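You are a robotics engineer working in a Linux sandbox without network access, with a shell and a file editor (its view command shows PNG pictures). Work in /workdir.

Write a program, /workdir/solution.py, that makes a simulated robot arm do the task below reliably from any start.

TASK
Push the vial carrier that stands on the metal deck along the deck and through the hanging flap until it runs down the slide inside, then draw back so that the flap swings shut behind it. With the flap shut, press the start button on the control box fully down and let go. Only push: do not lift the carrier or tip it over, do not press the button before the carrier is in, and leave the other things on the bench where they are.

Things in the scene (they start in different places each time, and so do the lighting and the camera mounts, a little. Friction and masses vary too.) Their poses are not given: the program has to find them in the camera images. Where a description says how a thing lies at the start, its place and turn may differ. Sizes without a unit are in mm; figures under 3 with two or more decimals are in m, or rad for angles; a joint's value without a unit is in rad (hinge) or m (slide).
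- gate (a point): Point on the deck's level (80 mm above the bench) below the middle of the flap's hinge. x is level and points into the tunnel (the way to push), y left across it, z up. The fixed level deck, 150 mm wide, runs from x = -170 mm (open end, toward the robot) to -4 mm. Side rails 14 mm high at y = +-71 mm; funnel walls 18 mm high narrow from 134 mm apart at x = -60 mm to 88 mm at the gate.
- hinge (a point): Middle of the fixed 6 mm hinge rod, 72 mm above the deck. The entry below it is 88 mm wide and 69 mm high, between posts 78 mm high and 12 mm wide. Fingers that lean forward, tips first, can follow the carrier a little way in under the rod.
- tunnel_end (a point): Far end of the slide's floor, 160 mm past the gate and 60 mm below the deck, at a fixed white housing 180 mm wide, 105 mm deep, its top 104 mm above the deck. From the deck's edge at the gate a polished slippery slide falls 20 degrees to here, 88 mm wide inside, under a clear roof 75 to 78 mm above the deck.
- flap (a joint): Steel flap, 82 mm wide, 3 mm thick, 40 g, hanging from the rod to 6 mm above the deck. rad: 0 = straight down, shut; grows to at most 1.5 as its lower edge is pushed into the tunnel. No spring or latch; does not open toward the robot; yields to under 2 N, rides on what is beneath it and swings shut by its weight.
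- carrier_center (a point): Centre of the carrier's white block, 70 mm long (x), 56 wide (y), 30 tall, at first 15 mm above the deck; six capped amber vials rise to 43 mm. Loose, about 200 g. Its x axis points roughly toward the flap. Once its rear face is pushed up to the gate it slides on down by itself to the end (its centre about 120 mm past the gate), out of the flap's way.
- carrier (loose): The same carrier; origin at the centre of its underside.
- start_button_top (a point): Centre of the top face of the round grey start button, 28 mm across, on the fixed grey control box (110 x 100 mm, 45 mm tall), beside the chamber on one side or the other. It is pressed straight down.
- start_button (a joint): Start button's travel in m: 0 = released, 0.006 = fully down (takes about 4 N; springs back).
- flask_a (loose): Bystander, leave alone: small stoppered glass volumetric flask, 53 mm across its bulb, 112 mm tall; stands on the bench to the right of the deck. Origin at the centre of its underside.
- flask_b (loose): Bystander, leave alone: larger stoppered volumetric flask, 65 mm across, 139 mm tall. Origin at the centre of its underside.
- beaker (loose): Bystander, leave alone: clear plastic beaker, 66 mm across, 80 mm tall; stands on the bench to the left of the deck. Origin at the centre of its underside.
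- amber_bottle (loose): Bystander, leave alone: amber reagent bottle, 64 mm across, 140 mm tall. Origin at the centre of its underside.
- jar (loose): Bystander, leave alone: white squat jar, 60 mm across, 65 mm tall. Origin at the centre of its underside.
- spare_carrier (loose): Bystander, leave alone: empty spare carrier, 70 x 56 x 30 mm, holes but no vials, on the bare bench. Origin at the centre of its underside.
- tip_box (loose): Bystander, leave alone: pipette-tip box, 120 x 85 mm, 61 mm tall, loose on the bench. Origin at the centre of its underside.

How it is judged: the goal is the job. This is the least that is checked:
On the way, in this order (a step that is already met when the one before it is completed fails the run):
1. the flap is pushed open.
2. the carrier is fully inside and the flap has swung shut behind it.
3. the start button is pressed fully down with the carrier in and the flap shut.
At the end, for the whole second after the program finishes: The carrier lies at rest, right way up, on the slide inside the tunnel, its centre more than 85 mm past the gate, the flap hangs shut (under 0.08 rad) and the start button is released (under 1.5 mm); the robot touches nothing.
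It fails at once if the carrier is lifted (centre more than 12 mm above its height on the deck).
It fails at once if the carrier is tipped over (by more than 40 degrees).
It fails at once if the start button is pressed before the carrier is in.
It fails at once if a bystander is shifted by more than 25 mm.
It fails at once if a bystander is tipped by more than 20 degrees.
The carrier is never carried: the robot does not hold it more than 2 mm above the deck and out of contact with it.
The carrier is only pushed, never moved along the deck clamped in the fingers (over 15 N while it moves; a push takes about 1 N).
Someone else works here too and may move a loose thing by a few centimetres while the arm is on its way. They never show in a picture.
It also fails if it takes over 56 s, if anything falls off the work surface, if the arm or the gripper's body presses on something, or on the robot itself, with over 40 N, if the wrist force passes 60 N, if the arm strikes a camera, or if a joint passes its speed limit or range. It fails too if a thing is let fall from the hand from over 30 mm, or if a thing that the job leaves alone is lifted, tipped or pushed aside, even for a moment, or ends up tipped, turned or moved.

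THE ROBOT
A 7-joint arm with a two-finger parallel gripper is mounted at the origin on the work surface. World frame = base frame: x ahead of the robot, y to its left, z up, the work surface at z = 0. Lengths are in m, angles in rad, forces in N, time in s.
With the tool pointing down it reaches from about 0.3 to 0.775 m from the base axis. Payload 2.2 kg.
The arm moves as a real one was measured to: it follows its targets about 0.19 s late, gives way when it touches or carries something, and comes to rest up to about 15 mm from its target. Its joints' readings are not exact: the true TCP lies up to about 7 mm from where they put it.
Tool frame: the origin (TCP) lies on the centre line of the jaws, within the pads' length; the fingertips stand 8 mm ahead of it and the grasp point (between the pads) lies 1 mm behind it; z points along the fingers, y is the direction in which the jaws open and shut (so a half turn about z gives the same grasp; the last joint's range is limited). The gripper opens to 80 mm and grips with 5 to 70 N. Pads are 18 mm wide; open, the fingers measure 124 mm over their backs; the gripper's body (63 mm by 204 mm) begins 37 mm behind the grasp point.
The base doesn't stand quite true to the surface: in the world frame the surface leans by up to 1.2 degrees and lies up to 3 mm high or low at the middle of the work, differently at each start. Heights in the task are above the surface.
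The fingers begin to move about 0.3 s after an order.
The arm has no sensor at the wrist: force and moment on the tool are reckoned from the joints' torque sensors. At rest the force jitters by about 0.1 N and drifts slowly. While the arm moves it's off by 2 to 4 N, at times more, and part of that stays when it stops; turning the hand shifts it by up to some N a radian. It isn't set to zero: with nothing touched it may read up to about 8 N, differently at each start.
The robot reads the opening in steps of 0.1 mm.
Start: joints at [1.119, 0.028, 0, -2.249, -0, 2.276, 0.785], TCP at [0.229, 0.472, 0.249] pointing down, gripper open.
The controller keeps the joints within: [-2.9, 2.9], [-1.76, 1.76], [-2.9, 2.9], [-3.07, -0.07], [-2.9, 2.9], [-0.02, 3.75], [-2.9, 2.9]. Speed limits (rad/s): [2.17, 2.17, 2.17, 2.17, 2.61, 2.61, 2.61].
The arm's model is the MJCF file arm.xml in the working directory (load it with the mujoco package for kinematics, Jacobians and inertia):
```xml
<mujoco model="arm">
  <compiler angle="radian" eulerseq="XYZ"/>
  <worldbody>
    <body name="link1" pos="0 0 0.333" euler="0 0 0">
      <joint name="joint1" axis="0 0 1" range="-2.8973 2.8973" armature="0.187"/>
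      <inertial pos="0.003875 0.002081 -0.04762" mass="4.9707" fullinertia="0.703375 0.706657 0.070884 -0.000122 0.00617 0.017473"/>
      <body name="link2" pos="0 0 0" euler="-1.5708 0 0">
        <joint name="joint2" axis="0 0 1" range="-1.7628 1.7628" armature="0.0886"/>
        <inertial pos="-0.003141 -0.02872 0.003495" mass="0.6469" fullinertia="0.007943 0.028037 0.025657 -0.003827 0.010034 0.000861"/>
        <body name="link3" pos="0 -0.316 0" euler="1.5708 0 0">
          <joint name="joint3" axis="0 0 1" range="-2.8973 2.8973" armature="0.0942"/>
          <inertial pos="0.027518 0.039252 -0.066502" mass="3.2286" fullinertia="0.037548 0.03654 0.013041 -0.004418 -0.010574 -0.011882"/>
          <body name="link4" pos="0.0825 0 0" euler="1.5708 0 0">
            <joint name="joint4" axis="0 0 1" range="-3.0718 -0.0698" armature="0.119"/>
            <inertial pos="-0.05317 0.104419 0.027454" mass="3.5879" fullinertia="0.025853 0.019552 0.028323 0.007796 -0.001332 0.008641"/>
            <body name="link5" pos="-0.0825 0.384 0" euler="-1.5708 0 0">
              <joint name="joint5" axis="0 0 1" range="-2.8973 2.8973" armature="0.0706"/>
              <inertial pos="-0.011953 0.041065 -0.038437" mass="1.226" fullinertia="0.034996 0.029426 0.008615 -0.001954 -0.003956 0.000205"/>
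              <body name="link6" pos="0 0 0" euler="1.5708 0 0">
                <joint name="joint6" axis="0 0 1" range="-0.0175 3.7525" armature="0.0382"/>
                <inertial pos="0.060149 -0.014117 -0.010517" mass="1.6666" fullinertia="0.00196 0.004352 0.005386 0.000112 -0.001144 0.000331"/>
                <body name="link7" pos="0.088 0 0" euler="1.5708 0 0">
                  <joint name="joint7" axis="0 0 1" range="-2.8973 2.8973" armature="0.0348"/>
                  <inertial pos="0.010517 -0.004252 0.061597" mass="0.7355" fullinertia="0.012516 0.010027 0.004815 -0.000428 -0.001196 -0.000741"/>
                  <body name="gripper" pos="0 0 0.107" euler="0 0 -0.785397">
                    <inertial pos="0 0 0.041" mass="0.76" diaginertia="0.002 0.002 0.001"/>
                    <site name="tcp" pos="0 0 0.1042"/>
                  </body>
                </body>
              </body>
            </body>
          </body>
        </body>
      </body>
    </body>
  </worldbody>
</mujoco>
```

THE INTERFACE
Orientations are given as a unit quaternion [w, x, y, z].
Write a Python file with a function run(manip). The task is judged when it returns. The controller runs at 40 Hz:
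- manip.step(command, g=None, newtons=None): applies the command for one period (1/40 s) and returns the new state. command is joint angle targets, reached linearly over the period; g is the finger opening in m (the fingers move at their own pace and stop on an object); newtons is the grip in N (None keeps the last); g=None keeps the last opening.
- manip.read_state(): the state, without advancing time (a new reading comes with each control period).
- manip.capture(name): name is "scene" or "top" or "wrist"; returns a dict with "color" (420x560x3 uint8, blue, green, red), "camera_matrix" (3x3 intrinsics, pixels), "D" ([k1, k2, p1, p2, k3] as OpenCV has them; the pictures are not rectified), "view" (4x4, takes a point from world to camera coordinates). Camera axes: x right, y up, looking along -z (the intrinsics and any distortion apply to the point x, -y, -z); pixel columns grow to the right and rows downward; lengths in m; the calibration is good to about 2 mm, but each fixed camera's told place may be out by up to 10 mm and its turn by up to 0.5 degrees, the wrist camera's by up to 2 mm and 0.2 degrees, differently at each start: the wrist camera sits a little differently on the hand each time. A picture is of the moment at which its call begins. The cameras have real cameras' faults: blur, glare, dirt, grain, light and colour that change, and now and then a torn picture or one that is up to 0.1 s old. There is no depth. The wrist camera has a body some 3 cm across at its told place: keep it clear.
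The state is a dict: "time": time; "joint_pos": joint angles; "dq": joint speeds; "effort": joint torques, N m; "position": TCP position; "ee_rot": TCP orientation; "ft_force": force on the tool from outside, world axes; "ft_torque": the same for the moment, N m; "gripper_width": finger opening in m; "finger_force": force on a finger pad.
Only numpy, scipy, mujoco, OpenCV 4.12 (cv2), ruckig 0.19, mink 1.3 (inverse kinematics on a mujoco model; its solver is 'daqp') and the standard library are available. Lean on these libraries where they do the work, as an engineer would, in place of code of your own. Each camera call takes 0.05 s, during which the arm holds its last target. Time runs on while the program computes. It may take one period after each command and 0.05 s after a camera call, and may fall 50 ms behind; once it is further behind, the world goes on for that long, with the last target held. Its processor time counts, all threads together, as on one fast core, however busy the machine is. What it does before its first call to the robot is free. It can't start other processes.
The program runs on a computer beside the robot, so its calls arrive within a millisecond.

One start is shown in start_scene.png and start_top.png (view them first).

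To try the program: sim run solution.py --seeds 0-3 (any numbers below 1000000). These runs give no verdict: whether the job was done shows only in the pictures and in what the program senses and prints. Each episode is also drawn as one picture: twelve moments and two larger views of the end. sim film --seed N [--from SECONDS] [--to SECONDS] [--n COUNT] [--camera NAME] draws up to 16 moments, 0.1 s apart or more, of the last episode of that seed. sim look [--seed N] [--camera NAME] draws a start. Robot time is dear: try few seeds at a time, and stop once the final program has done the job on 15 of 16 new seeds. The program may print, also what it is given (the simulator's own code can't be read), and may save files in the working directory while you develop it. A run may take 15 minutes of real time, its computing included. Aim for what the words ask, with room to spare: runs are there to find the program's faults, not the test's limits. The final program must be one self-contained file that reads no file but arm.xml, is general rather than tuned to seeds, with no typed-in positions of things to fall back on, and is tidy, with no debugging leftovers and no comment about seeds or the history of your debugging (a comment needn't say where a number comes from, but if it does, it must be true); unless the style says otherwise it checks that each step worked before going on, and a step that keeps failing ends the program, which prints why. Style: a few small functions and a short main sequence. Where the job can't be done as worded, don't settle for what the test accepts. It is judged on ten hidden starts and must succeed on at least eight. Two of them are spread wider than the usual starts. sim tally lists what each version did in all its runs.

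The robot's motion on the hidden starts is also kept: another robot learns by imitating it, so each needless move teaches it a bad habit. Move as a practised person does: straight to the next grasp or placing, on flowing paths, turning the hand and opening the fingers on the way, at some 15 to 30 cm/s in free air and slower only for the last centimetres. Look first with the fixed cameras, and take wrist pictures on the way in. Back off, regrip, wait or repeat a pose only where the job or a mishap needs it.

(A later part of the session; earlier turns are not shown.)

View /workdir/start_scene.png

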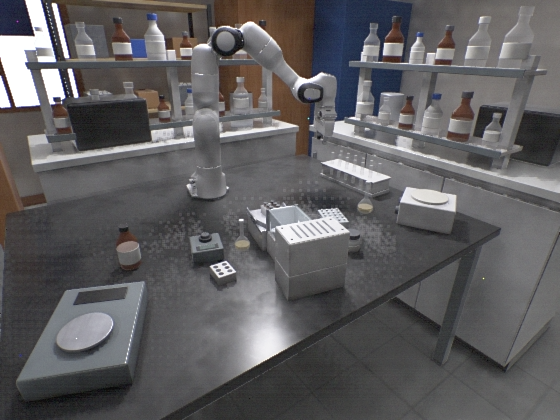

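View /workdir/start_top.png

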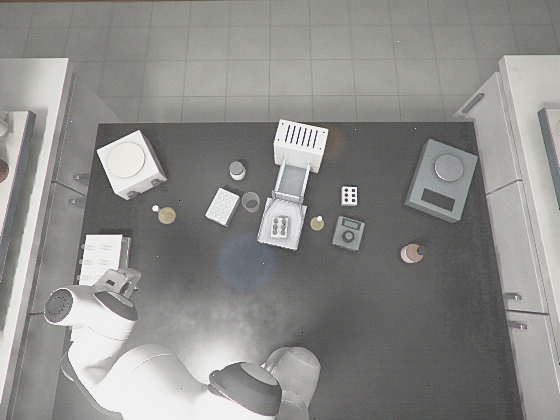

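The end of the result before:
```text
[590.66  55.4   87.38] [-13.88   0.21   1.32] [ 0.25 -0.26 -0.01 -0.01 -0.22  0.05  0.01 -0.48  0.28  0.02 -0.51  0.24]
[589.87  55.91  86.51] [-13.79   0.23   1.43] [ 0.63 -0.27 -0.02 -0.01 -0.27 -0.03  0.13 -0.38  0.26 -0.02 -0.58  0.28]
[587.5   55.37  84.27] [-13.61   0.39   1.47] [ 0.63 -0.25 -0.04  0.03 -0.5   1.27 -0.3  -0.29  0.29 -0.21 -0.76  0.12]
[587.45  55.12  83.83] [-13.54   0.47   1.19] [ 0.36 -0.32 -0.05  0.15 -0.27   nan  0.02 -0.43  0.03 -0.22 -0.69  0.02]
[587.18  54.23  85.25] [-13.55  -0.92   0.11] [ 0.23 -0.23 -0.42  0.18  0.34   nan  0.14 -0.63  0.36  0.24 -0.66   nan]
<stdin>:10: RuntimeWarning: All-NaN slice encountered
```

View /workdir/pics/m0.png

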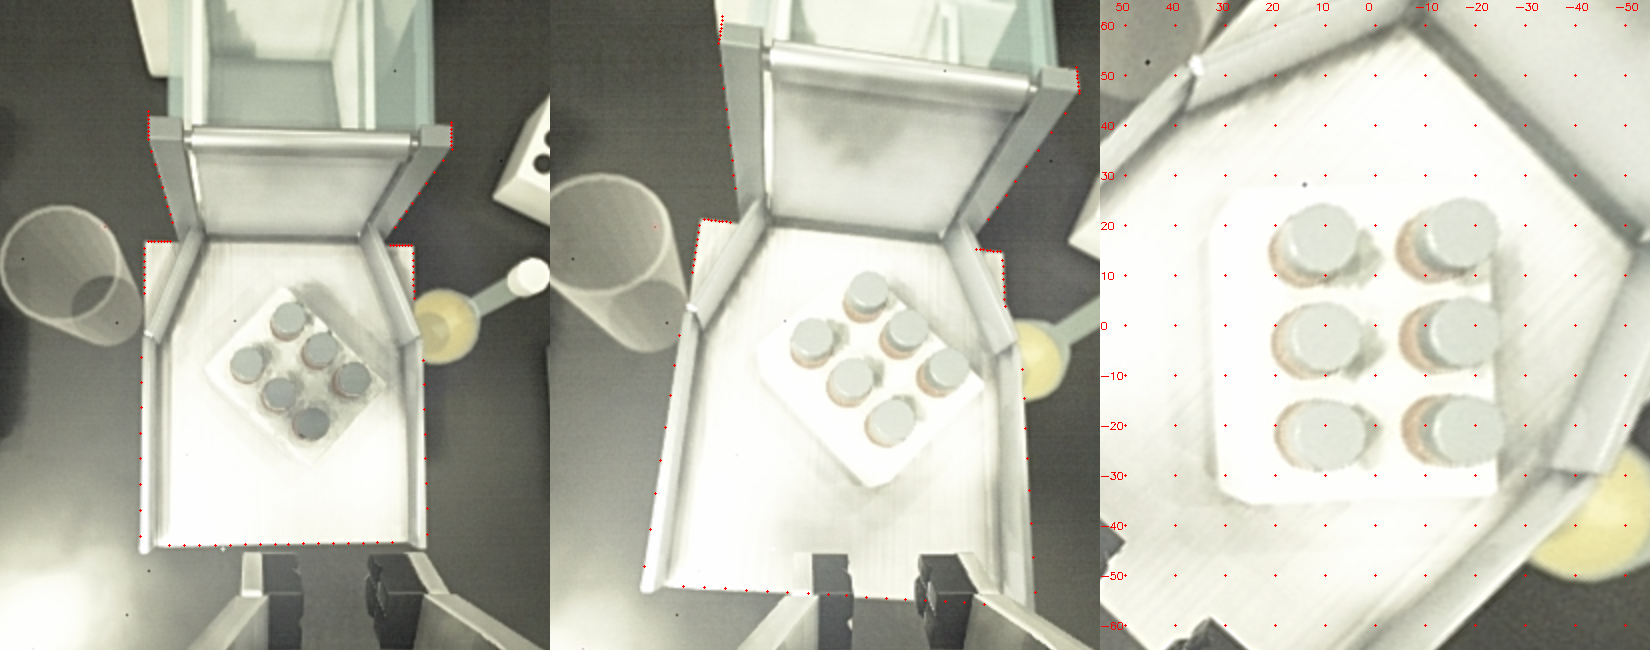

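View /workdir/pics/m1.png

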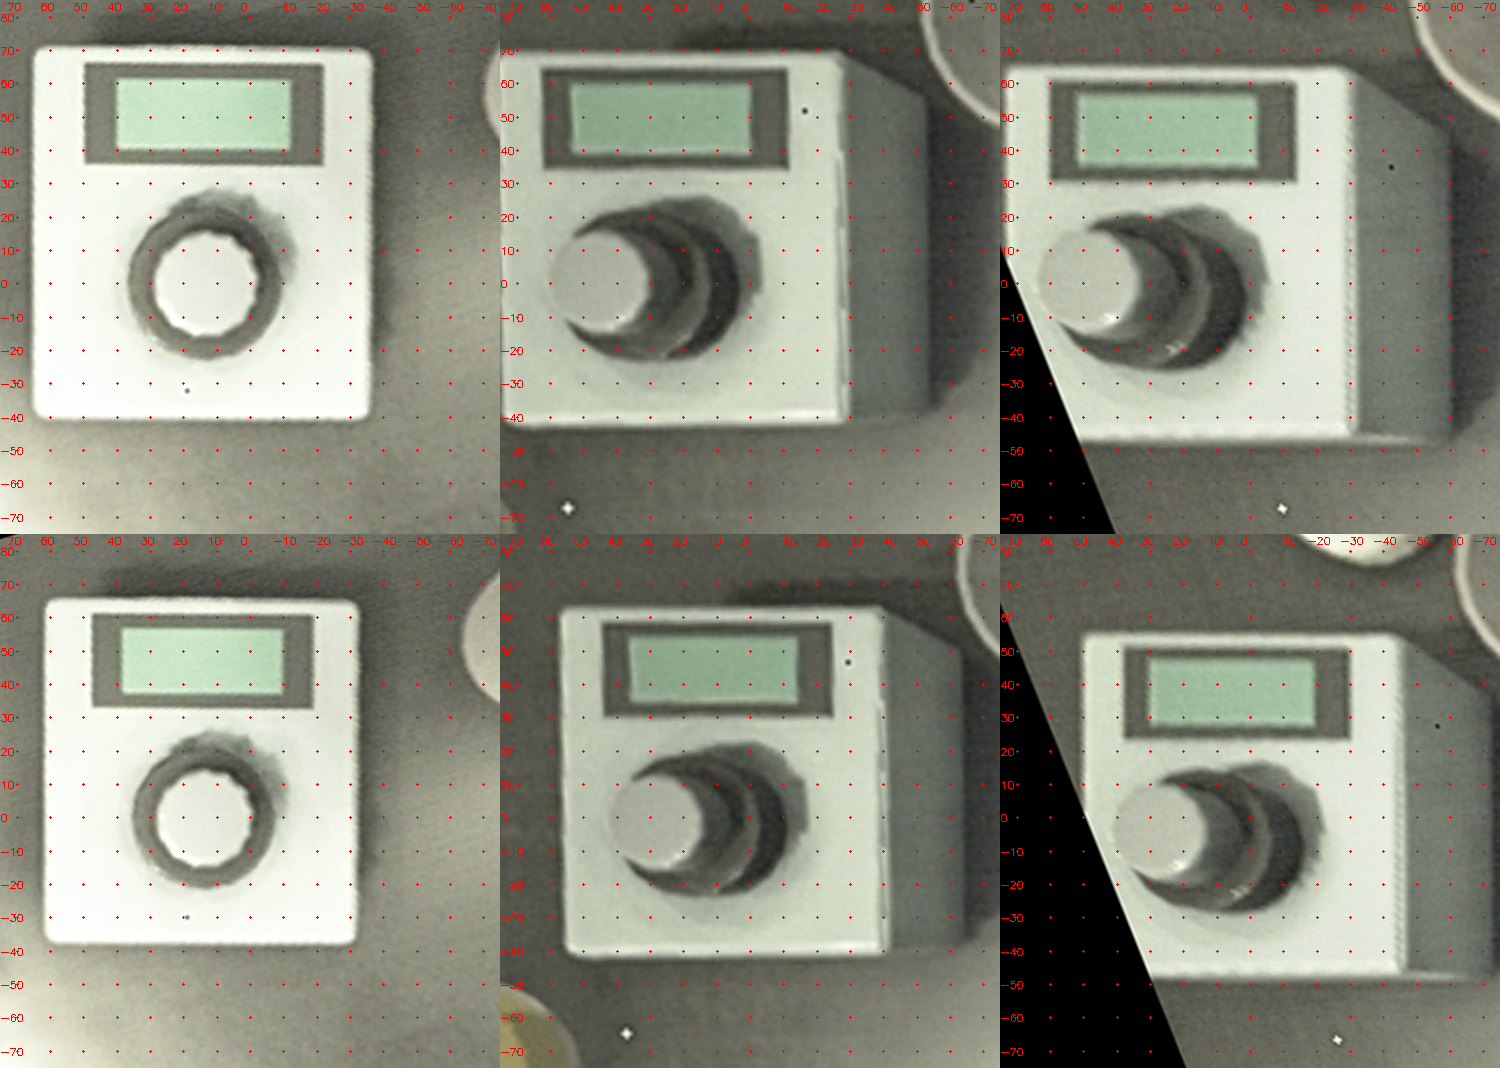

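```bash
cd /workdir/dev; cat > fit.py <<'E'
import numpy as np,mujoco,pickle,sys
from scipy.optimize import least_squares
np.set_printoptions(precision=3,suppress=True,linewidth=150)
KQ=np.array([40,30,50,25,35,25,10.]);KD=np.array([4,6,5,5,3,2,1.])
def torque(m,d,qc,p,J=np.zeros((6,7))):
    Jf=np.zeros((6,m.nv));mujoco.mj_jacSite(m,d,Jf[:3],Jf[3:],0);J=Jf[:,:7]
    Kx=np.repeat(p[:2],3);Dx=np.repeat(p[2:4],3);e=qc-d.qpos[:7];v=d.qvel[:7]
    return J.T@(Kx*(J@e)-Dx*(J@v))+KQ*p[4]*e
def setup(m,p):
    m.dof_damping[:7]=KD*p[5];m.dof_frictionloss[:7]=p[7:14];m.dof_solimp[:7,:2]=.999,.9999;m.dof_solref[:7]=.008,1
if __name__=='__main__':
    log,_=pickle.load(open('../data/g1.pkl','rb'))
    t=np.array([l[2]['time'] for l in log]);qc=np.clip([l[1] for l in log],-2.87,[2.87]*5+[3.75,2.87]);q=np.array([l[2]['joint_pos'] for l in log])
    tt=np.c_[t-.025+1e-6,t].ravel();qq=np.stack([np.vstack([qc[:1],qc[:-1]]),qc],1).reshape(-1,7)
    m=mujoco.MjModel.from_xml_path('../arm.xml');m.opt.gravity[:]=0;m.opt.timestep=.0025
    def sim(lp):
        p=np.exp(lp);setup(m,p);d=mujoco.MjData(m);d.qpos[:]=q[0];mujoco.mj_forward(m,d)
        ts=np.arange(0,t[-1]+.003,.0025);C=np.stack([np.interp(ts-p[6],tt,qq[:,j]) for j in range(7)],1);o=[]
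        for c in C:
            o.append(d.qpos.copy());d.qfrc_applied[:]=torque(m,d,c,p);mujoco.mj_step(m,d)
        return (np.array(o)[np.round(t/.0025).astype(int)]-q).ravel()
    s=least_squares(sim,np.log([500,15,37,2.1,1.05,1.05,.03,.8,.8,.8,.8,.7,.5,.4]),diff_step=.02,max_nfev=25)
    print(np.exp(s.x),s.fun.reshape(-1,7).std(0));np.save('../data/p.npy',np.exp(s.x))
E
time python fit.py
python - <<'E'
from util import *
d=pickle.load(open('../data/grab0.pkl','rb'))
cv2.imwrite('../pics/m0.png',rect(d['top'],pose(.595,.05,.08,np.radians(-14.5)),.104,(.13,.3),(-.12,.12),.0003,.02))
E
```

View /workdir/pics/m0.png

```text
[289.901   5.075  17.244   1.128   1.836   1.828   0.086   1.297   0.516   1.671   0.921   1.48    0.91    0.17 ] [0.002 0.004 0.002 0.002 0.001 0.003 0.007]

real	0m14.721s
user	0m19.819s
sys	0m0.087s
```

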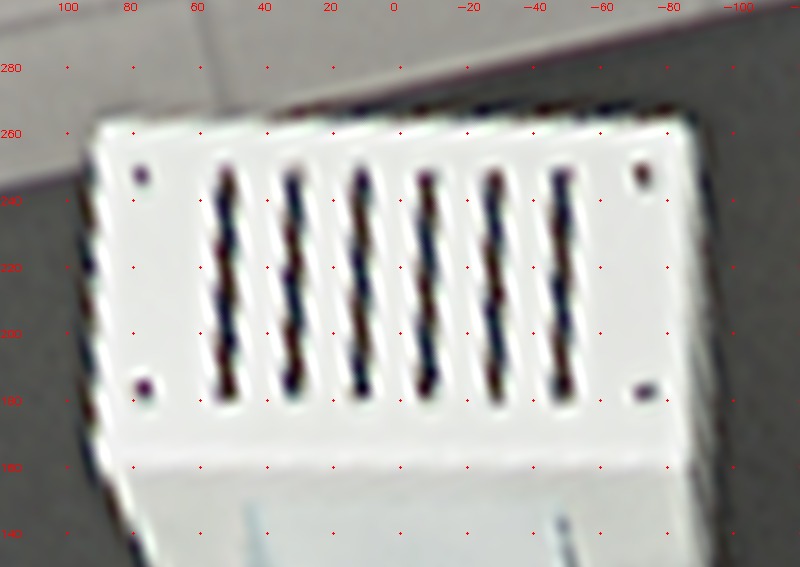

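```bash
cd /workdir; cat > solution.py <<'E'
"""Push the vial carrier through the flap, draw back, and press the start button.

Things are found by fitting edge models to the pictures: roughly with the top camera,
then closely with the wrist camera on the way in, which cancels the arm's own errors.
Poses are 4x4 matrices. Lengths are in m, except in the edge models, which are in mm.
"""
import cv2
import mink
import mujoco
import numpy as np
import ruckig
from numpy.lib.stride_tricks import sliding_window_view
from scipy.interpolate import CubicSpline
from scipy.optimize import least_squares
from scipy.spatial.transform import Rotation

PERIOD = 0.025
LAG = 0.19
TRIES = 4
FREE_SPEED, NEAR_SPEED, PUSH_SPEED, PRESS_SPEED = 0.28, 0.15, 0.07, 0.025
JOINT_SPEED = 1.3

# The arm's give and friction, fitted roughly to its recorded motion.
JOINT_STIFFNESS = np.diag([73.0, 55, 92, 46, 64, 46, 18])
TOOL_STIFFNESS = np.diag([290.0] * 3 + [5.0] * 3)
JOINT_FRICTION = np.array([1.2, 0.6, 1.4, 0.9, 1.3, 0.8, 0.25])

# The "nose" is the front edge of the fingertips, which does the pushing.
NOSE = np.array([0.009, 0.0, 0.008])
FINGER_GAP = 0.008
NOSE_HALF_WIDTH = 0.018
LEAN = np.radians(42)
PUSH_HEIGHT = 0.021
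PUSH_END = 0.0
JAM_FORCE, PRESS_FORCE = 14.0, 9.0

DECK_HEIGHT, BOX_HEIGHT = 0.080, 0.045
BUTTON_RISE, BUTTON_TRAVEL = 0.019, 0.006


class StepFailed(Exception):
    """A step of the job could not be done; the message says why."""


# ---------------------------------------------------------------- geometry

def pose(x=0.0, y=0.0, z=0.0, yaw=0.0, pitch=0.0, roll=0.0):
    frame = np.eye(4)
    frame[:3, :3] = Rotation.from_euler("ZYX", [yaw, pitch, roll]).as_matrix()
    frame[:3, 3] = x, y, z
    return frame


def apply(frame, points):
    return np.asarray(points) @ frame[:3, :3].T + frame[:3, 3]


def yaw_of(frame):
    return np.arctan2(frame[1, 0], frame[0, 0])


def line(start, end, count):
    """Edge samples (pairs of close points) along a line whose left side is the brighter."""
    along = np.subtract(end, start)
    points = start + np.outer((np.arange(count) + 0.5) / count, along)
    return np.stack([points, points + along / np.linalg.norm(along)], 1) / 1000


def disc(x, y, z, radius, count):
    """Edge samples round a bright disc."""
    angle = np.linspace(0, 2 * np.pi, count, endpoint=False)[:, None] + [0, 0.02]
    return (radius * np.stack([np.cos(angle), np.sin(angle), 0 * angle], 2) + [x, y, z]) / 1000


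def panel(rear, front, half_width, count):
    """Edge samples round a bright rectangle."""
    corners = [(rear, -half_width, 0), (front, -half_width, 0),
               (front, half_width, 0), (rear, half_width, 0)]
    return np.vstack([line(corners[i - 1], corners[i], count) for i in range(4)])


def dark(edges):
    return edges[:, ::-1]


def both_sides(*left_parts):
    left = np.vstack(left_parts)
    return np.vstack([left, left[:, ::-1] * [1, -1, 1]])


DECK = both_sides(line((-170, 68, 0), (-170, 0, 0), 10),
                  line((-65, 73, 14), (-168, 73, 14), 14),
                  line((-5, 75, 0), (-35, 75, 0), 6),
                  line((-4, 62, 0), (-4, 74, 0), 5))
POSTS = both_sides(line((-6, 56, 76), (-6, 56, 25), 8), line((5, 56, 78), (-5, 56, 78), 2))
HOUSING = both_sides(line((265, 0, 104), (265, 90, 104), 8),
                     line((265, 90, 104), (160, 90, 104), 10))
CAPS = np.vstack([dark(disc(x, y, 42, 7.7, 12)) for x in (-20, 0, 20) for y in (-13.3, 13.3)])
# The box's origin is on its top face, below the centre of the button.
BOX = np.vstack([panel(-40, 70, 50, 9), dark(panel(35, 65, 35, 5)),
                 dark(disc(0, 0, 6, 21.5, 16)), disc(0, 0, 1000 * BUTTON_RISE, 14, 16)])
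SLIDE = pose(x=-0.004, pitch=np.radians(20))


# ---------------------------------------------------------------- vision

def project(shot, points):
    """Pixel positions of world points."""
    seen = apply(shot["view"], points)
    depth = np.maximum(-seen[..., 2], 1e-3)
    x, y = seen[..., 0] / depth, -seen[..., 1] / depth
    k1, k2, p1, p2, k3 = shot["D"]
    r2 = x * x + y * y
    gain = 1 + r2 * (k1 + r2 * (k2 + r2 * k3)) + 2 * (p1 * y + p2 * x)
    (fx, _, cx), (_, fy, cy), _ = shot["camera_matrix"]
    return np.stack([fx * (x * gain + p2 * r2) + cx, fy * (y * gain + p1 * r2) + cy], -1)


def sample(image, pixels):
    return cv2.remap(image, pixels.astype(np.float32), None, cv2.INTER_LINEAR, borderValue=np.nan)


def grey_of(shot):
    grey = cv2.cvtColor(shot["color"], cv2.COLOR_BGR2GRAY).astype(np.float32)
    return cv2.GaussianBlur(grey, (0, 0), 0.9)


def grid(half_cells, cell):
    x, y = cell * np.mgrid[-half_cells[0]:half_cells[0] + 1, -half_cells[1]:half_cells[1] + 1]
    return np.stack([x, y, 0 * x], -1)


def edge_maps(plan, directions):
    """How clearly each cell of a plan view brightens toward each direction, from -1 to 1."""
    slope = np.nan_to_num([cv2.Sobel(plan, -1, 0, 1), cv2.Sobel(plan, -1, 1, 0)]) / 8
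    slope /= np.hypot(*slope) + 3
    angle = np.linspace(0, 2 * np.pi, directions, endpoint=False, dtype=np.float32)[:, None, None]
    return np.cos(angle) * slope[0] + np.sin(angle) * slope[1]


def search(shot, edges, around, span, turns, cell):
    """Try a model at all shifts (+-span) and turns (degrees) about a pose: (score, best pose)."""
    directions = 24
    shifts = np.round(np.divide(span, cell)).astype(int)
    margin = int(np.linalg.norm(edges[:, 0, :2], axis=1).max() / cell) + 1
    heights, layer = np.unique(edges[:, 0, 2].round(4), return_inverse=True)
    grey, cells = grey_of(shot), grid(shifts + margin, cell)
    plans = [sample(grey, project(shot, apply(around, cells + [0, 0, z]))) for z in heights]
    maps = np.array([edge_maps(plan, directions) for plan in plans])
    windows = sliding_window_view(maps, 2 * shifts + 1, axis=(2, 3))
    found = []
    for turn in np.radians(turns):
        points = (edges[..., 0] + 1j * edges[..., 1]) * np.exp(1j * turn) / cell
        facing = np.angle(1j * (points[:, 1] - points[:, 0])) / (2 * np.pi) * directions
        facing, row, column = np.round([facing, points[:, 0].real, points[:, 0].imag]).astype(int)
        score = windows[layer, facing, margin + row, margin + column].mean(0)
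        x, y = cell * (np.unravel_index(score.argmax(), score.shape) - shifts)
        found.append((score.max(), x, y, turn))
    score, x, y, turn = max(found)
    return score, around @ pose(x, y, 0, turn)


def nearest_edges(grey, pixels, reach):
    """Look across each projected edge sample for its edge: (places, normals) of those found."""
    along = pixels[:, 1] - pixels[:, 0]
    normal = along[:, ::-1] * [1, -1] / (np.linalg.norm(along, axis=1, keepdims=True) + 1e-9)
    offset = np.arange(-reach - 0.5, reach + 0.6, 0.25)
    profile = sample(grey, pixels[:, :1] + offset[:, None] * normal[:, None])
    rise, offset = np.nan_to_num(profile[:, 4:] - profile[:, :-4]), offset[2:-2]
    best = offset[(rise * np.exp(-0.5 * (offset / reach) ** 2)).argmax(1)]
    found = (rise.max(1) > 2) & (abs(best) < reach)
    return (pixels[:, 0] + best[:, None] * normal)[found], normal[found]


def refine(shot, edges, guess):
    """Fit a model's whole pose to the picture: (share of its edges that fit, pose)."""
    doubt = np.array([0.01, 0.01, 0.01, 0.05, 0.005, 0.005])
    grey, change = grey_of(shot), np.zeros(6)
    for reach in (7, 3):
        pixels = project(shot, apply(guess @ pose(*change * doubt), edges))
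        places, normals, found = nearest_edges(grey, pixels, reach)

        def misfit(trial):
            points = project(shot, apply(guess @ pose(*trial * doubt), edges[:, 0]))
            return np.r_[((points - places) * normals).sum(1)[found], 0.5 * trial]

        fit = least_squares(misfit, change, loss="cauchy", f_scale=reach / 4, max_nfev=12)
        change = fit.x
    return np.sum(abs(fit.fun[:-6]) < 1.5) / len(edges), guess @ pose(*change * doubt)


def tall_things(shot):
    """Bench positions (x, y) that look yellow or amber: the flasks and the bottle."""
    lab = cv2.cvtColor(cv2.GaussianBlur(shot["color"], (0, 0), 2.5), cv2.COLOR_BGR2Lab)
    points = apply(pose(0.5, 0, 0.03), grid((35, 60), 0.01))
    warmth = sample(lab[..., 1:].sum(2, dtype=np.float32), project(shot, points))
    return points[warmth > np.nanmedian(warmth) + 9][:, :2]


def survey(arm):
    """Rough poses of the gate and the control box, and the tall things, from the top camera."""
    for _ in range(2 * TRIES):
        shot = arm.capture("top")
        gate_score, gate = search(shot, np.vstack([DECK, HOUSING]), pose(0.55, 0, DECK_HEIGHT),
                                  (0.2, 0.35), range(-45, 46, 2), 0.004)
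        box_score, box = search(shot, BOX, gate @ pose(z=BOX_HEIGHT - DECK_HEIGHT),
                                (0.25, 0.42), range(-45, 46, 5), 0.003)
        if gate_score > 0.35 and box_score > 0.35:
            return gate, box, tall_things(shot)
    raise StepFailed("the top camera does not show the chamber and the control box")


def look_closely(arm, name, guess, level_edges, other_edges=()):
    """Find a fixed thing with the wrist camera while the arm moves on: (pose, picture)."""
    for _ in range(2 * TRIES):
        shot = arm.capture("wrist")
        level = pose(*guess[:3, 3], yaw_of(guess))
        _, rough = search(shot, level_edges, level, (0.035, 0.035), range(-4, 5, 2), 0.003)
        arm.tick()
        share, fitted = refine(shot, np.vstack([level_edges, *other_edges]), rough)
        arm.tick()
        if share > 0.6 and abs(fitted[2, 3] - guess[2, 3]) < 0.025:
            return fitted, shot
    raise StepFailed(f"the wrist camera does not show the {name}")


def carrier_on_deck(shot, gate):
    """The carrier's pose in the gate's frame, or None."""
    score, found = search(shot, CAPS, gate @ pose(x=-0.09), (0.07, 0.045), range(-90, 90, 3), 0.0015)
    return np.linalg.inv(gate) @ found if score > 0.35 else None


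def carrier_is_inside(shot, gate):
    """Whether the carrier is seen so far down the slide that the flap hangs free."""
    score, found = search(shot, CAPS, gate @ SLIDE @ pose(x=0.1), (0.05, 0.024),
                          range(-90, 90, 6), 0.002)
    return score > 0.3 and (np.linalg.inv(gate) @ found)[0, 3] > 0.09


# ---------------------------------------------------------------- motion

class Stroke:
    """A smooth change of joint angles, rest to rest. Strokes that overlap in time add up."""

    def __init__(self, joints, noses, speed, start_time):
        lengths = np.maximum(np.linalg.norm(np.diff(noses, axis=0), axis=1),
                             abs(np.diff(joints, axis=0)).max(1) * speed / JOINT_SPEED)
        distance = np.r_[0, np.cumsum(lengths + 1e-5)]
        self.path = CubicSpline(distance, joints - joints[0], bc_type="natural")
        limits = ruckig.InputParameter(1)
        limits.current_position, limits.target_position = [0.0], [distance[-1]]
        limits.max_velocity, limits.max_acceleration, limits.max_jerk = [speed], [0.6], [3.0]
        self.timing = ruckig.Trajectory(1)
        ruckig.Ruckig(1).calculate(limits, self.timing)
        self.start, self.end = start_time, start_time + self.timing.duration

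    def at(self, time):
        return self.path(self.timing.at_time(max(time - self.start, 0.0))[0][0])


class Arm:
    """Plans strokes of the nose and makes the soft, late arm follow them."""

    def __init__(self, manip):
        spec = mujoco.MjSpec.from_file("arm.xml")
        spec.body("gripper").add_site(name="nose", pos=spec.site("tcp").pos + NOSE)
        self.model = spec.compile()
        self.model.jnt_range += [0.1, -0.1]
        self.config = mink.Configuration(self.model)
        self.limits = [mink.ConfigurationLimit(self.model)]
        self.manip = manip
        self.state = manip.read_state()
        self.clock = 0.0
        self.halt()

    def halt(self):
        """Drop the plan and stay where the arm is."""
        self.origin = self.goal = np.array(self.state["joint_pos"])
        self.strokes = []
        self.trim, self.slip = np.zeros(7), np.zeros(7)

    def nose(self, joints=None):
        self.config.update(self.state["joint_pos"] if joints is None else joints)
        return self.config.data.site("nose").xpos.copy()

    def force(self):
        return np.array(self.state["ft_force"])

    def solve(self, point, yaw, lean, guess=None):
        """Joint angles that put the nose at a point; the lean gives way at the wrist's limit."""
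        if guess is None:
            bearing = np.arctan2(point[1], point[0])
            guess = np.clip([bearing, 0.3, 0, -2.5, 0, 2.8 + lean, np.pi / 4 + bearing - yaw],
                            *self.model.jnt_range.T)
        hand = mink.FrameTask("nose", "site", 10.0, [1.0, 0.05 if lean else 1.0, 1.0])
        hand.set_target(mink.SE3.from_matrix(pose(*point, yaw, -lean, np.pi)))
        elbow = mink.PostureTask(self.model, [0, 0, 0.05, 0, 0.02, 0, 0])
        elbow.set_target(np.zeros(7))
        self.config.update(guess)
        for _ in range(25):
            step = mink.solve_ik(self.config, [hand, elbow], 1.0, "daqp", 1e-3, limits=self.limits)
            self.config.integrate_inplace(step, 0.3 / max(abs(step).max(), 0.3))
            if abs(step).max() < 2e-3:
                break
        joints = self.config.q
        if np.linalg.norm(self.nose(joints) - point) > 0.003:
            raise StepFailed(f"the point {np.round(point, 3)} is out of reach")
        return joints

    def move(self, frame, points, speed, lean=0.0):
        """Start a stroke of the nose through points in a frame, the hand facing along its x."""
        joints, guess = [self.goal], None
        for point in apply(frame, points):
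            guess = self.solve(point, yaw_of(frame), lean, guess)
            joints.append(guess)
        noses = [self.nose(q) for q in joints]
        self.strokes.append(Stroke(np.array(joints), noses, speed, self.clock))
        self.goal = guess

    def planned(self, time):
        return self.origin + sum(stroke.at(time) for stroke in self.strokes)

    def tick(self):
        """One control period: the plan, plus allowance for friction, plus feedback."""
        error = self.planned(self.clock - LAG) - self.state["joint_pos"]
        self.trim = np.clip(self.trim + 2.5 * PERIOD * error.clip(-0.01, 0.01), -0.03, 0.03)
        target = self.planned(self.clock + PERIOD)
        self.slip = np.clip(self.slip + (target - self.planned(self.clock)) / 0.003, -1, 1)
        self.config.update(target)
        jacobian = self.config.get_frame_jacobian("nose", "site")
        stiffness = JOINT_STIFFNESS + jacobian.T @ TOOL_STIFFNESS @ jacobian
        target = target + np.linalg.solve(stiffness, JOINT_FRICTION * self.slip)
        low, high = self.model.jnt_range.T
        command = np.clip(target + 0.3 * error + self.trim, low - 0.06, high + 0.06)
        self.state = self.manip.step(command, g=FINGER_GAP, newtons=20)
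        self.clock += PERIOD

    def follow(self, overlap=0.0, until=lambda: False):
        """Run until the plan has `overlap` seconds left; True if `until` came first."""
        end = max((stroke.end for stroke in self.strokes), default=self.clock)
        while self.clock < end - overlap:
            self.tick()
            if until():
                return True
        return False

    def capture(self, camera):
        self.clock += 2 * PERIOD
        return self.manip.capture(camera)


# ---------------------------------------------------------------- the job

def rear_face(carrier):
    """The carrier's face nearest the robot: (its skew, distance from the centre, half width)."""
    quarters = round(yaw_of(carrier) / (np.pi / 2))
    depth, half_width = (0.028, 0.035) if quarters % 2 else (0.035, 0.028)
    return yaw_of(carrier) - quarters * np.pi / 2, depth, half_width


def squaring_path(carrier):
    """Nose positions (x, y) that turn the carrier square, as aslant it would jam in the entry.

    One end of the nose pushes straight into the rear face, near its trailing corner.
    """
    skew, depth, half_width = rear_face(carrier)
    centre = carrier[:3, 3].copy()
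    if abs(skew) < np.radians(8):
        return centre[:2] - [(depth + 0.02, 0), (depth - 0.005, 0)]
    lever, nose_end = np.sign(skew) * np.array([half_width - 0.011, NOSE_HALF_WIDTH])
    turning_radius = 0.025 ** 2 / lever
    path = []
    for turn in np.linspace(skew, 0, 6):
        face = pose(*centre, turn)
        path.append(apply(face, (-depth, lever, 0))[:2] - (0, nose_end))
        centre += face[:3, 0] * turning_radius * skew / 5
    return np.array([path[0] - (0.02, 0.01 * np.sin(skew)), *path])


def push_path(carrier):
    """Evenly spaced nose points in the gate's frame, from behind the carrier to the gate."""
    path = squaring_path(carrier)
    lane = np.clip(path[-1, 1], -0.004, 0.004)
    path = np.vstack([path[path[:, 0] < -0.025], (-0.02, lane), (PUSH_END, lane)])
    distance = np.r_[0, np.cumsum(np.linalg.norm(np.diff(path, axis=0), axis=1))]
    x, y = (np.interp(np.linspace(0, distance[-1], 11), distance, axis) for axis in path.T)
    return np.c_[x, y.clip(-0.045, 0.045), np.full(len(x), PUSH_HEIGHT)]


def find_carrier(arm, gate):
    for _ in range(2 * TRIES):
        gate, shot = look_closely(arm, "deck", gate, DECK, [POSTS])
        carrier = carrier_on_deck(shot, gate)
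        arm.tick()
        if carrier is not None:
            return gate, carrier
    raise StepFailed("the carrier is not to be seen on the deck")


def get_behind_carrier(arm, gate):
    """Come down behind the carrier, correcting the aim twice on the way: (gate, carrier)."""
    arm.move(gate, [(-0.165, 0, 0.09)], FREE_SPEED, LEAN)
    for height in (0.058, PUSH_HEIGHT):
        arm.follow(overlap=0.45)
        gate, carrier = find_carrier(arm, gate)
        arm.move(gate, [(*push_path(carrier)[0, :2], height)], NEAR_SPEED, LEAN)
    return gate, carrier


def push(arm, gate, carrier):
    """Push the carrier up to the gate. Stops early if it jams or gets away from the fingers."""
    free_force = arm.force()
    squared_at = squaring_path(carrier)[-1, 0] + 0.005

    def nose():
        return apply(np.linalg.inv(gate), arm.nose())

    def jammed():
        return np.linalg.norm(arm.force() - free_force) > JAM_FORCE

    def astray():
        seen = carrier_on_deck(arm.capture("wrist"), gate)
        return seen is not None and (abs(rear_face(seen)[0]) > np.radians(25)
                                     or abs(seen[1, 3] - nose()[1]) > 0.022)

    if not arm.follow(overlap=0.25, until=jammed):
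        arm.move(gate, push_path(carrier)[1:], PUSH_SPEED, LEAN)
        arm.follow(until=lambda: jammed() or nose()[0] > squared_at)
    if jammed() or astray() or arm.follow(overlap=-0.1, until=jammed):
        arm.halt()


def draw_back(arm, gate):
    """Leave the entry backward and upward; True if the carrier is then seen down the slide."""
    x, y, z = apply(np.linalg.inv(gate), arm.nose(arm.goal))
    arm.move(gate, [(x - 0.025, y, z + 0.006), (x - 0.052, y, z + 0.035), (x - 0.065, y, 0.1)],
             FREE_SPEED, LEAN)
    for attempt in range(2 * TRIES):
        arm.follow(overlap=0.35 - 0.15 * attempt)
        if carrier_is_inside(arm.capture("wrist"), gate):
            arm.tick()
            return True
    return False


def load_carrier(arm, gate):
    for _ in range(TRIES):
        gate, carrier = get_behind_carrier(arm, gate)
        push(arm, gate, carrier)
        if draw_back(arm, gate):
            return
    raise StepFailed("the carrier does not run down the slide")


def pressing_yaw(gate, box, tall):
    """The least turn of the hand that keeps its body and camera well clear of tall things."""
    obstacles = np.vstack([tall, apply(gate, np.vstack([DECK, POSTS, HOUSING])[:, 0])[:, :2]])
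    bearing = np.arctan2(box[1, 3], box[0, 3])

    def merit(yaw):
        x, y = ((obstacles - box[:2, 3]) @ pose(yaw=yaw)[:2, :2]).T
        body = np.hypot(x, np.maximum(abs(y) - 0.08, 0)) - 0.032
        camera = np.hypot(x - 0.078, y - 0.02) - 0.02
        return min(body.min(), camera.min(), 0.05) - 0.01 * abs(yaw - yaw_of(gate))

    return max(bearing + np.radians(np.arange(-100, 125, 5)), key=merit)


def press_button(arm, box, yaw):
    """Come down on the button, press it to its stop and let go; True if the stop was felt."""
    def move_over_button(height, speed):
        top = pose(*apply(box, (0, 0, BUTTON_RISE)), yaw)
        arm.move(top, [(NOSE[0], 0, height)], speed)

    move_over_button(0.11, FREE_SPEED)
    for height in (0.05, 0.008):
        arm.follow(overlap=0.45)
        box, _ = look_closely(arm, "control box", box, BOX)
        move_over_button(height, NEAR_SPEED)
    arm.follow(overlap=0.2)
    free_force = arm.force()[2]
    move_over_button(-0.03, PRESS_SPEED)
    felt = arm.follow(overlap=-0.3, until=lambda: arm.force()[2] - free_force > PRESS_FORCE)
    depth = BUTTON_RISE - apply(np.linalg.inv(box), arm.nose())[2]
    arm.halt()
    move_over_button(0.06, NEAR_SPEED)
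    arm.follow(overlap=-LAG)
    return felt and abs(depth - BUTTON_TRAVEL) < 0.005


def run(manip):
    cv2.setNumThreads(1)
    arm = Arm(manip)
    try:
        gate, box, tall = survey(arm)
        load_carrier(arm, gate)
        yaw = pressing_yaw(gate, box, np.vstack([tall, tall_things(arm.capture("top"))]))
        if not any(press_button(arm, box, yaw) for _ in range(2)):
            raise StepFailed("the start button does not go fully down")
    except StepFailed as reason:
        print(f"Stopped: {reason}.")
E
python - <<'E'
s=open('solution.py').read()
s=s.replace('''(places, normals) of those found."""''','''(places, normals, found)."""''').replace("return (pixels[:, 0] + best[:, None] * normal)[found], normal[found]","return pixels[:, 0] + best[:, None] * normal, normal, found")
open('solution.py','w').write(s)
E
cat > dev/ttop.py <<'E'
import sys,time,pickle;sys.path.insert(0,'.')
from solution import *
cv2.setNumThreads(1);np.set_printoptions(precision=3,suppress=True)
base=pickle.load(open('data/grab0.pkl','rb'))['top'];ims=[]
for s in range(1,25):
    shot=dict(base,color=cv2.imread(f'data/looktop_{s}.png'));t=time.process_time()
    M=np.vstack([DECK, HOUSING])
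    a,g=search(shot,M, pose(0.55, 0, DECK_HEIGHT),(0.2, 0.35), range(-45, 46, 2), 0.004)
    b,bx=search(shot, BOX, g @ pose(z=BOX_HEIGHT - DECK_HEIGHT),(0.25, 0.42), range(-45, 46, 5), 0.003);t=time.process_time()-t
    c,cr=search(shot, CAPS, g @ pose(x=-0.09), (0.07, 0.045), range(-90, 90, 3), 0.0015);r=np.linalg.inv(g)@cr;rb=np.linalg.inv(g)@bx
    tall=tall_things(shot);y=pressing_yaw(g,bx,tall)
    print(s,f'{t:.2f}s {a:.2f} {b:.2f} {c:.2f}',g[:2,3],round(np.degrees(yaw_of(g))),rb[:2,3],round(np.degrees(yaw_of(rb))),r[:2,3],round(np.degrees(yaw_of(r))),round(np.degrees(y)))
    im=cv2.resize(shot['color'],None,fx=1.3,fy=1.3)
    for P,col in((apply(g,M[:,0]),(0,0,255)),(apply(bx,BOX[:,0]),(0,0,255)),(np.c_[tall,tall[:,0]*0+.03],(255,0,0)),(apply(pose(*bx[:3,3],y),np.vstack([panel(-32,32,102,20),disc(78,20,0,20,20)])[:,0]),(0,255,0))):
        for p in project(shot,P): im[int(p[1]*1.3+.6),int(p[0]*1.3+.6)]=col
    ims.append(im[130:380,170:570])
cv2.imwrite('pics/m0.png',np.vstack([np.hstack(ims[i*4:i*4+4]) for i in range(6)]))
E
python dev/ttop.py
```

View /workdir/pics/m0.png

```text
1 0.14s 0.80 0.71 0.55 [0.598 0.02 ] 13 [-0.081 -0.246] -5 [-0.102 -0.004] 0 28
2 0.10s 0.84 0.74 0.66 [ 0.542 -0.132] -9 [-0.096 -0.24 ] -5 [-0.093  0.005] -12 79
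3 0.09s 0.89 0.80 0.53 [ 0.594 -0.02 ] -5 [-0.105  0.249] -5 [-0.115 -0.005] -6 -5
4 0.09s 0.77 0.76 0.58 [ 0.574 -0.1  ] -19 [-0.078 -0.228] 5 [-0.089 -0.002] -6 -4
5 0.09s 0.90 0.77 0.65 [ 0.57  -0.064] -3 [-0.099  0.246] -10 [-0.093 -0.002] 12 -4
6 0.09s 0.91 0.81 0.59 [0.546 0.036] -7 [-0.117  0.24 ] 0 [-0.081  0.003] 0 -8
7 0.09s 0.82 0.77 0.69 [0.594 0.06 ] -15 [-0.075  0.255] 10 [-0.099  0.001] -75 -31
8 0.10s 0.92 0.77 0.47 [0.566 0.092] 11 [-0.072 -0.258] 5 [-0.087 -0.006] -3 47
9 0.10s 0.80 0.77 0.41 [ 0.55  -0.024] 9 [-0.105 -0.234] 5 [-0.09  -0.011] -12 -69
10 0.10s 0.87 0.75 0.55 [ 0.634 -0.072] -13 [-0.102  0.252] 10 [-0.095  0.003] 78 -12
11 0.11s 0.72 0.74 0.44 [0.582 0.02 ] -19 [-0.09  0.24] 0 [-0.081  0.01 ] 33 -54
12 0.12s 0.85 0.74 0.61 [0.594 0.064] -7 [-0.093  0.261] -5 [-0.081  0.012] -6 -68
13 0.11s 0.90 0.81 0.58 [0.55  0.076] -9 [-0.102 -0.237] 0 [-0.088 -0.003] 75 -9
14 0.12s 0.89 0.75 0.59 [ 0.574 -0.128] 7 [-0.096 -0.231] -5 [-0.097  0.003] 3 24
15 0.11s 0.84 0.70 0.62 [0.598 0.112] -17 [-0.096  0.237] 10 [-0.084 -0.003] 18 -27
16 0.11s 0.64 0.73 0.64 [ 0.562 -0.14 ] -11 [-0.081 -0.246] -5 [-0.09   0.006] 18 25
17 0.11s 0.91 0.82 0.68 [ 0.59 -0.06] -7 [-0.09   0.252] -5 [-0.121 -0.003] 6 -9
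18 0.12s 0.90 0.80 0.41 [ 0.55  -0.088] -21 [-0.084  0.246] 5 [-0.082 -0.001] 0 -23
19 0.11s 0.88 0.76 0.71 [0.494 0.128] -13 [-0.096  0.243] 10 [-0.105 -0.002] 9 -20
20 0.12s 0.90 0.79 0.61 [0.59  0.032] 7 [-0.09  -0.237] -10 [-0.094 -0.003] 84 8
21 0.11s 0.89 0.81 0.60 [0.55  0.056] -3 [-0.105 -0.237] -5 [-0.12   0.007] -60 3
22 0.11s 0.90 0.82 0.58 [ 0.538 -0.032] -1 [-0.096 -0.258] 10 [-0.101  0.013] 9 27
23 0.12s 0.79 0.74 0.64 [ 0.606 -0.08 ] -11 [-0.087  0.249] 5 [-0.092  0.013] -9 -12
24 0.11s 0.90 0.75 0.61 [ 0.502 -0.136] -3 [-0.087 -0.246] -10 [-0.096 -0.002] -9 12
```

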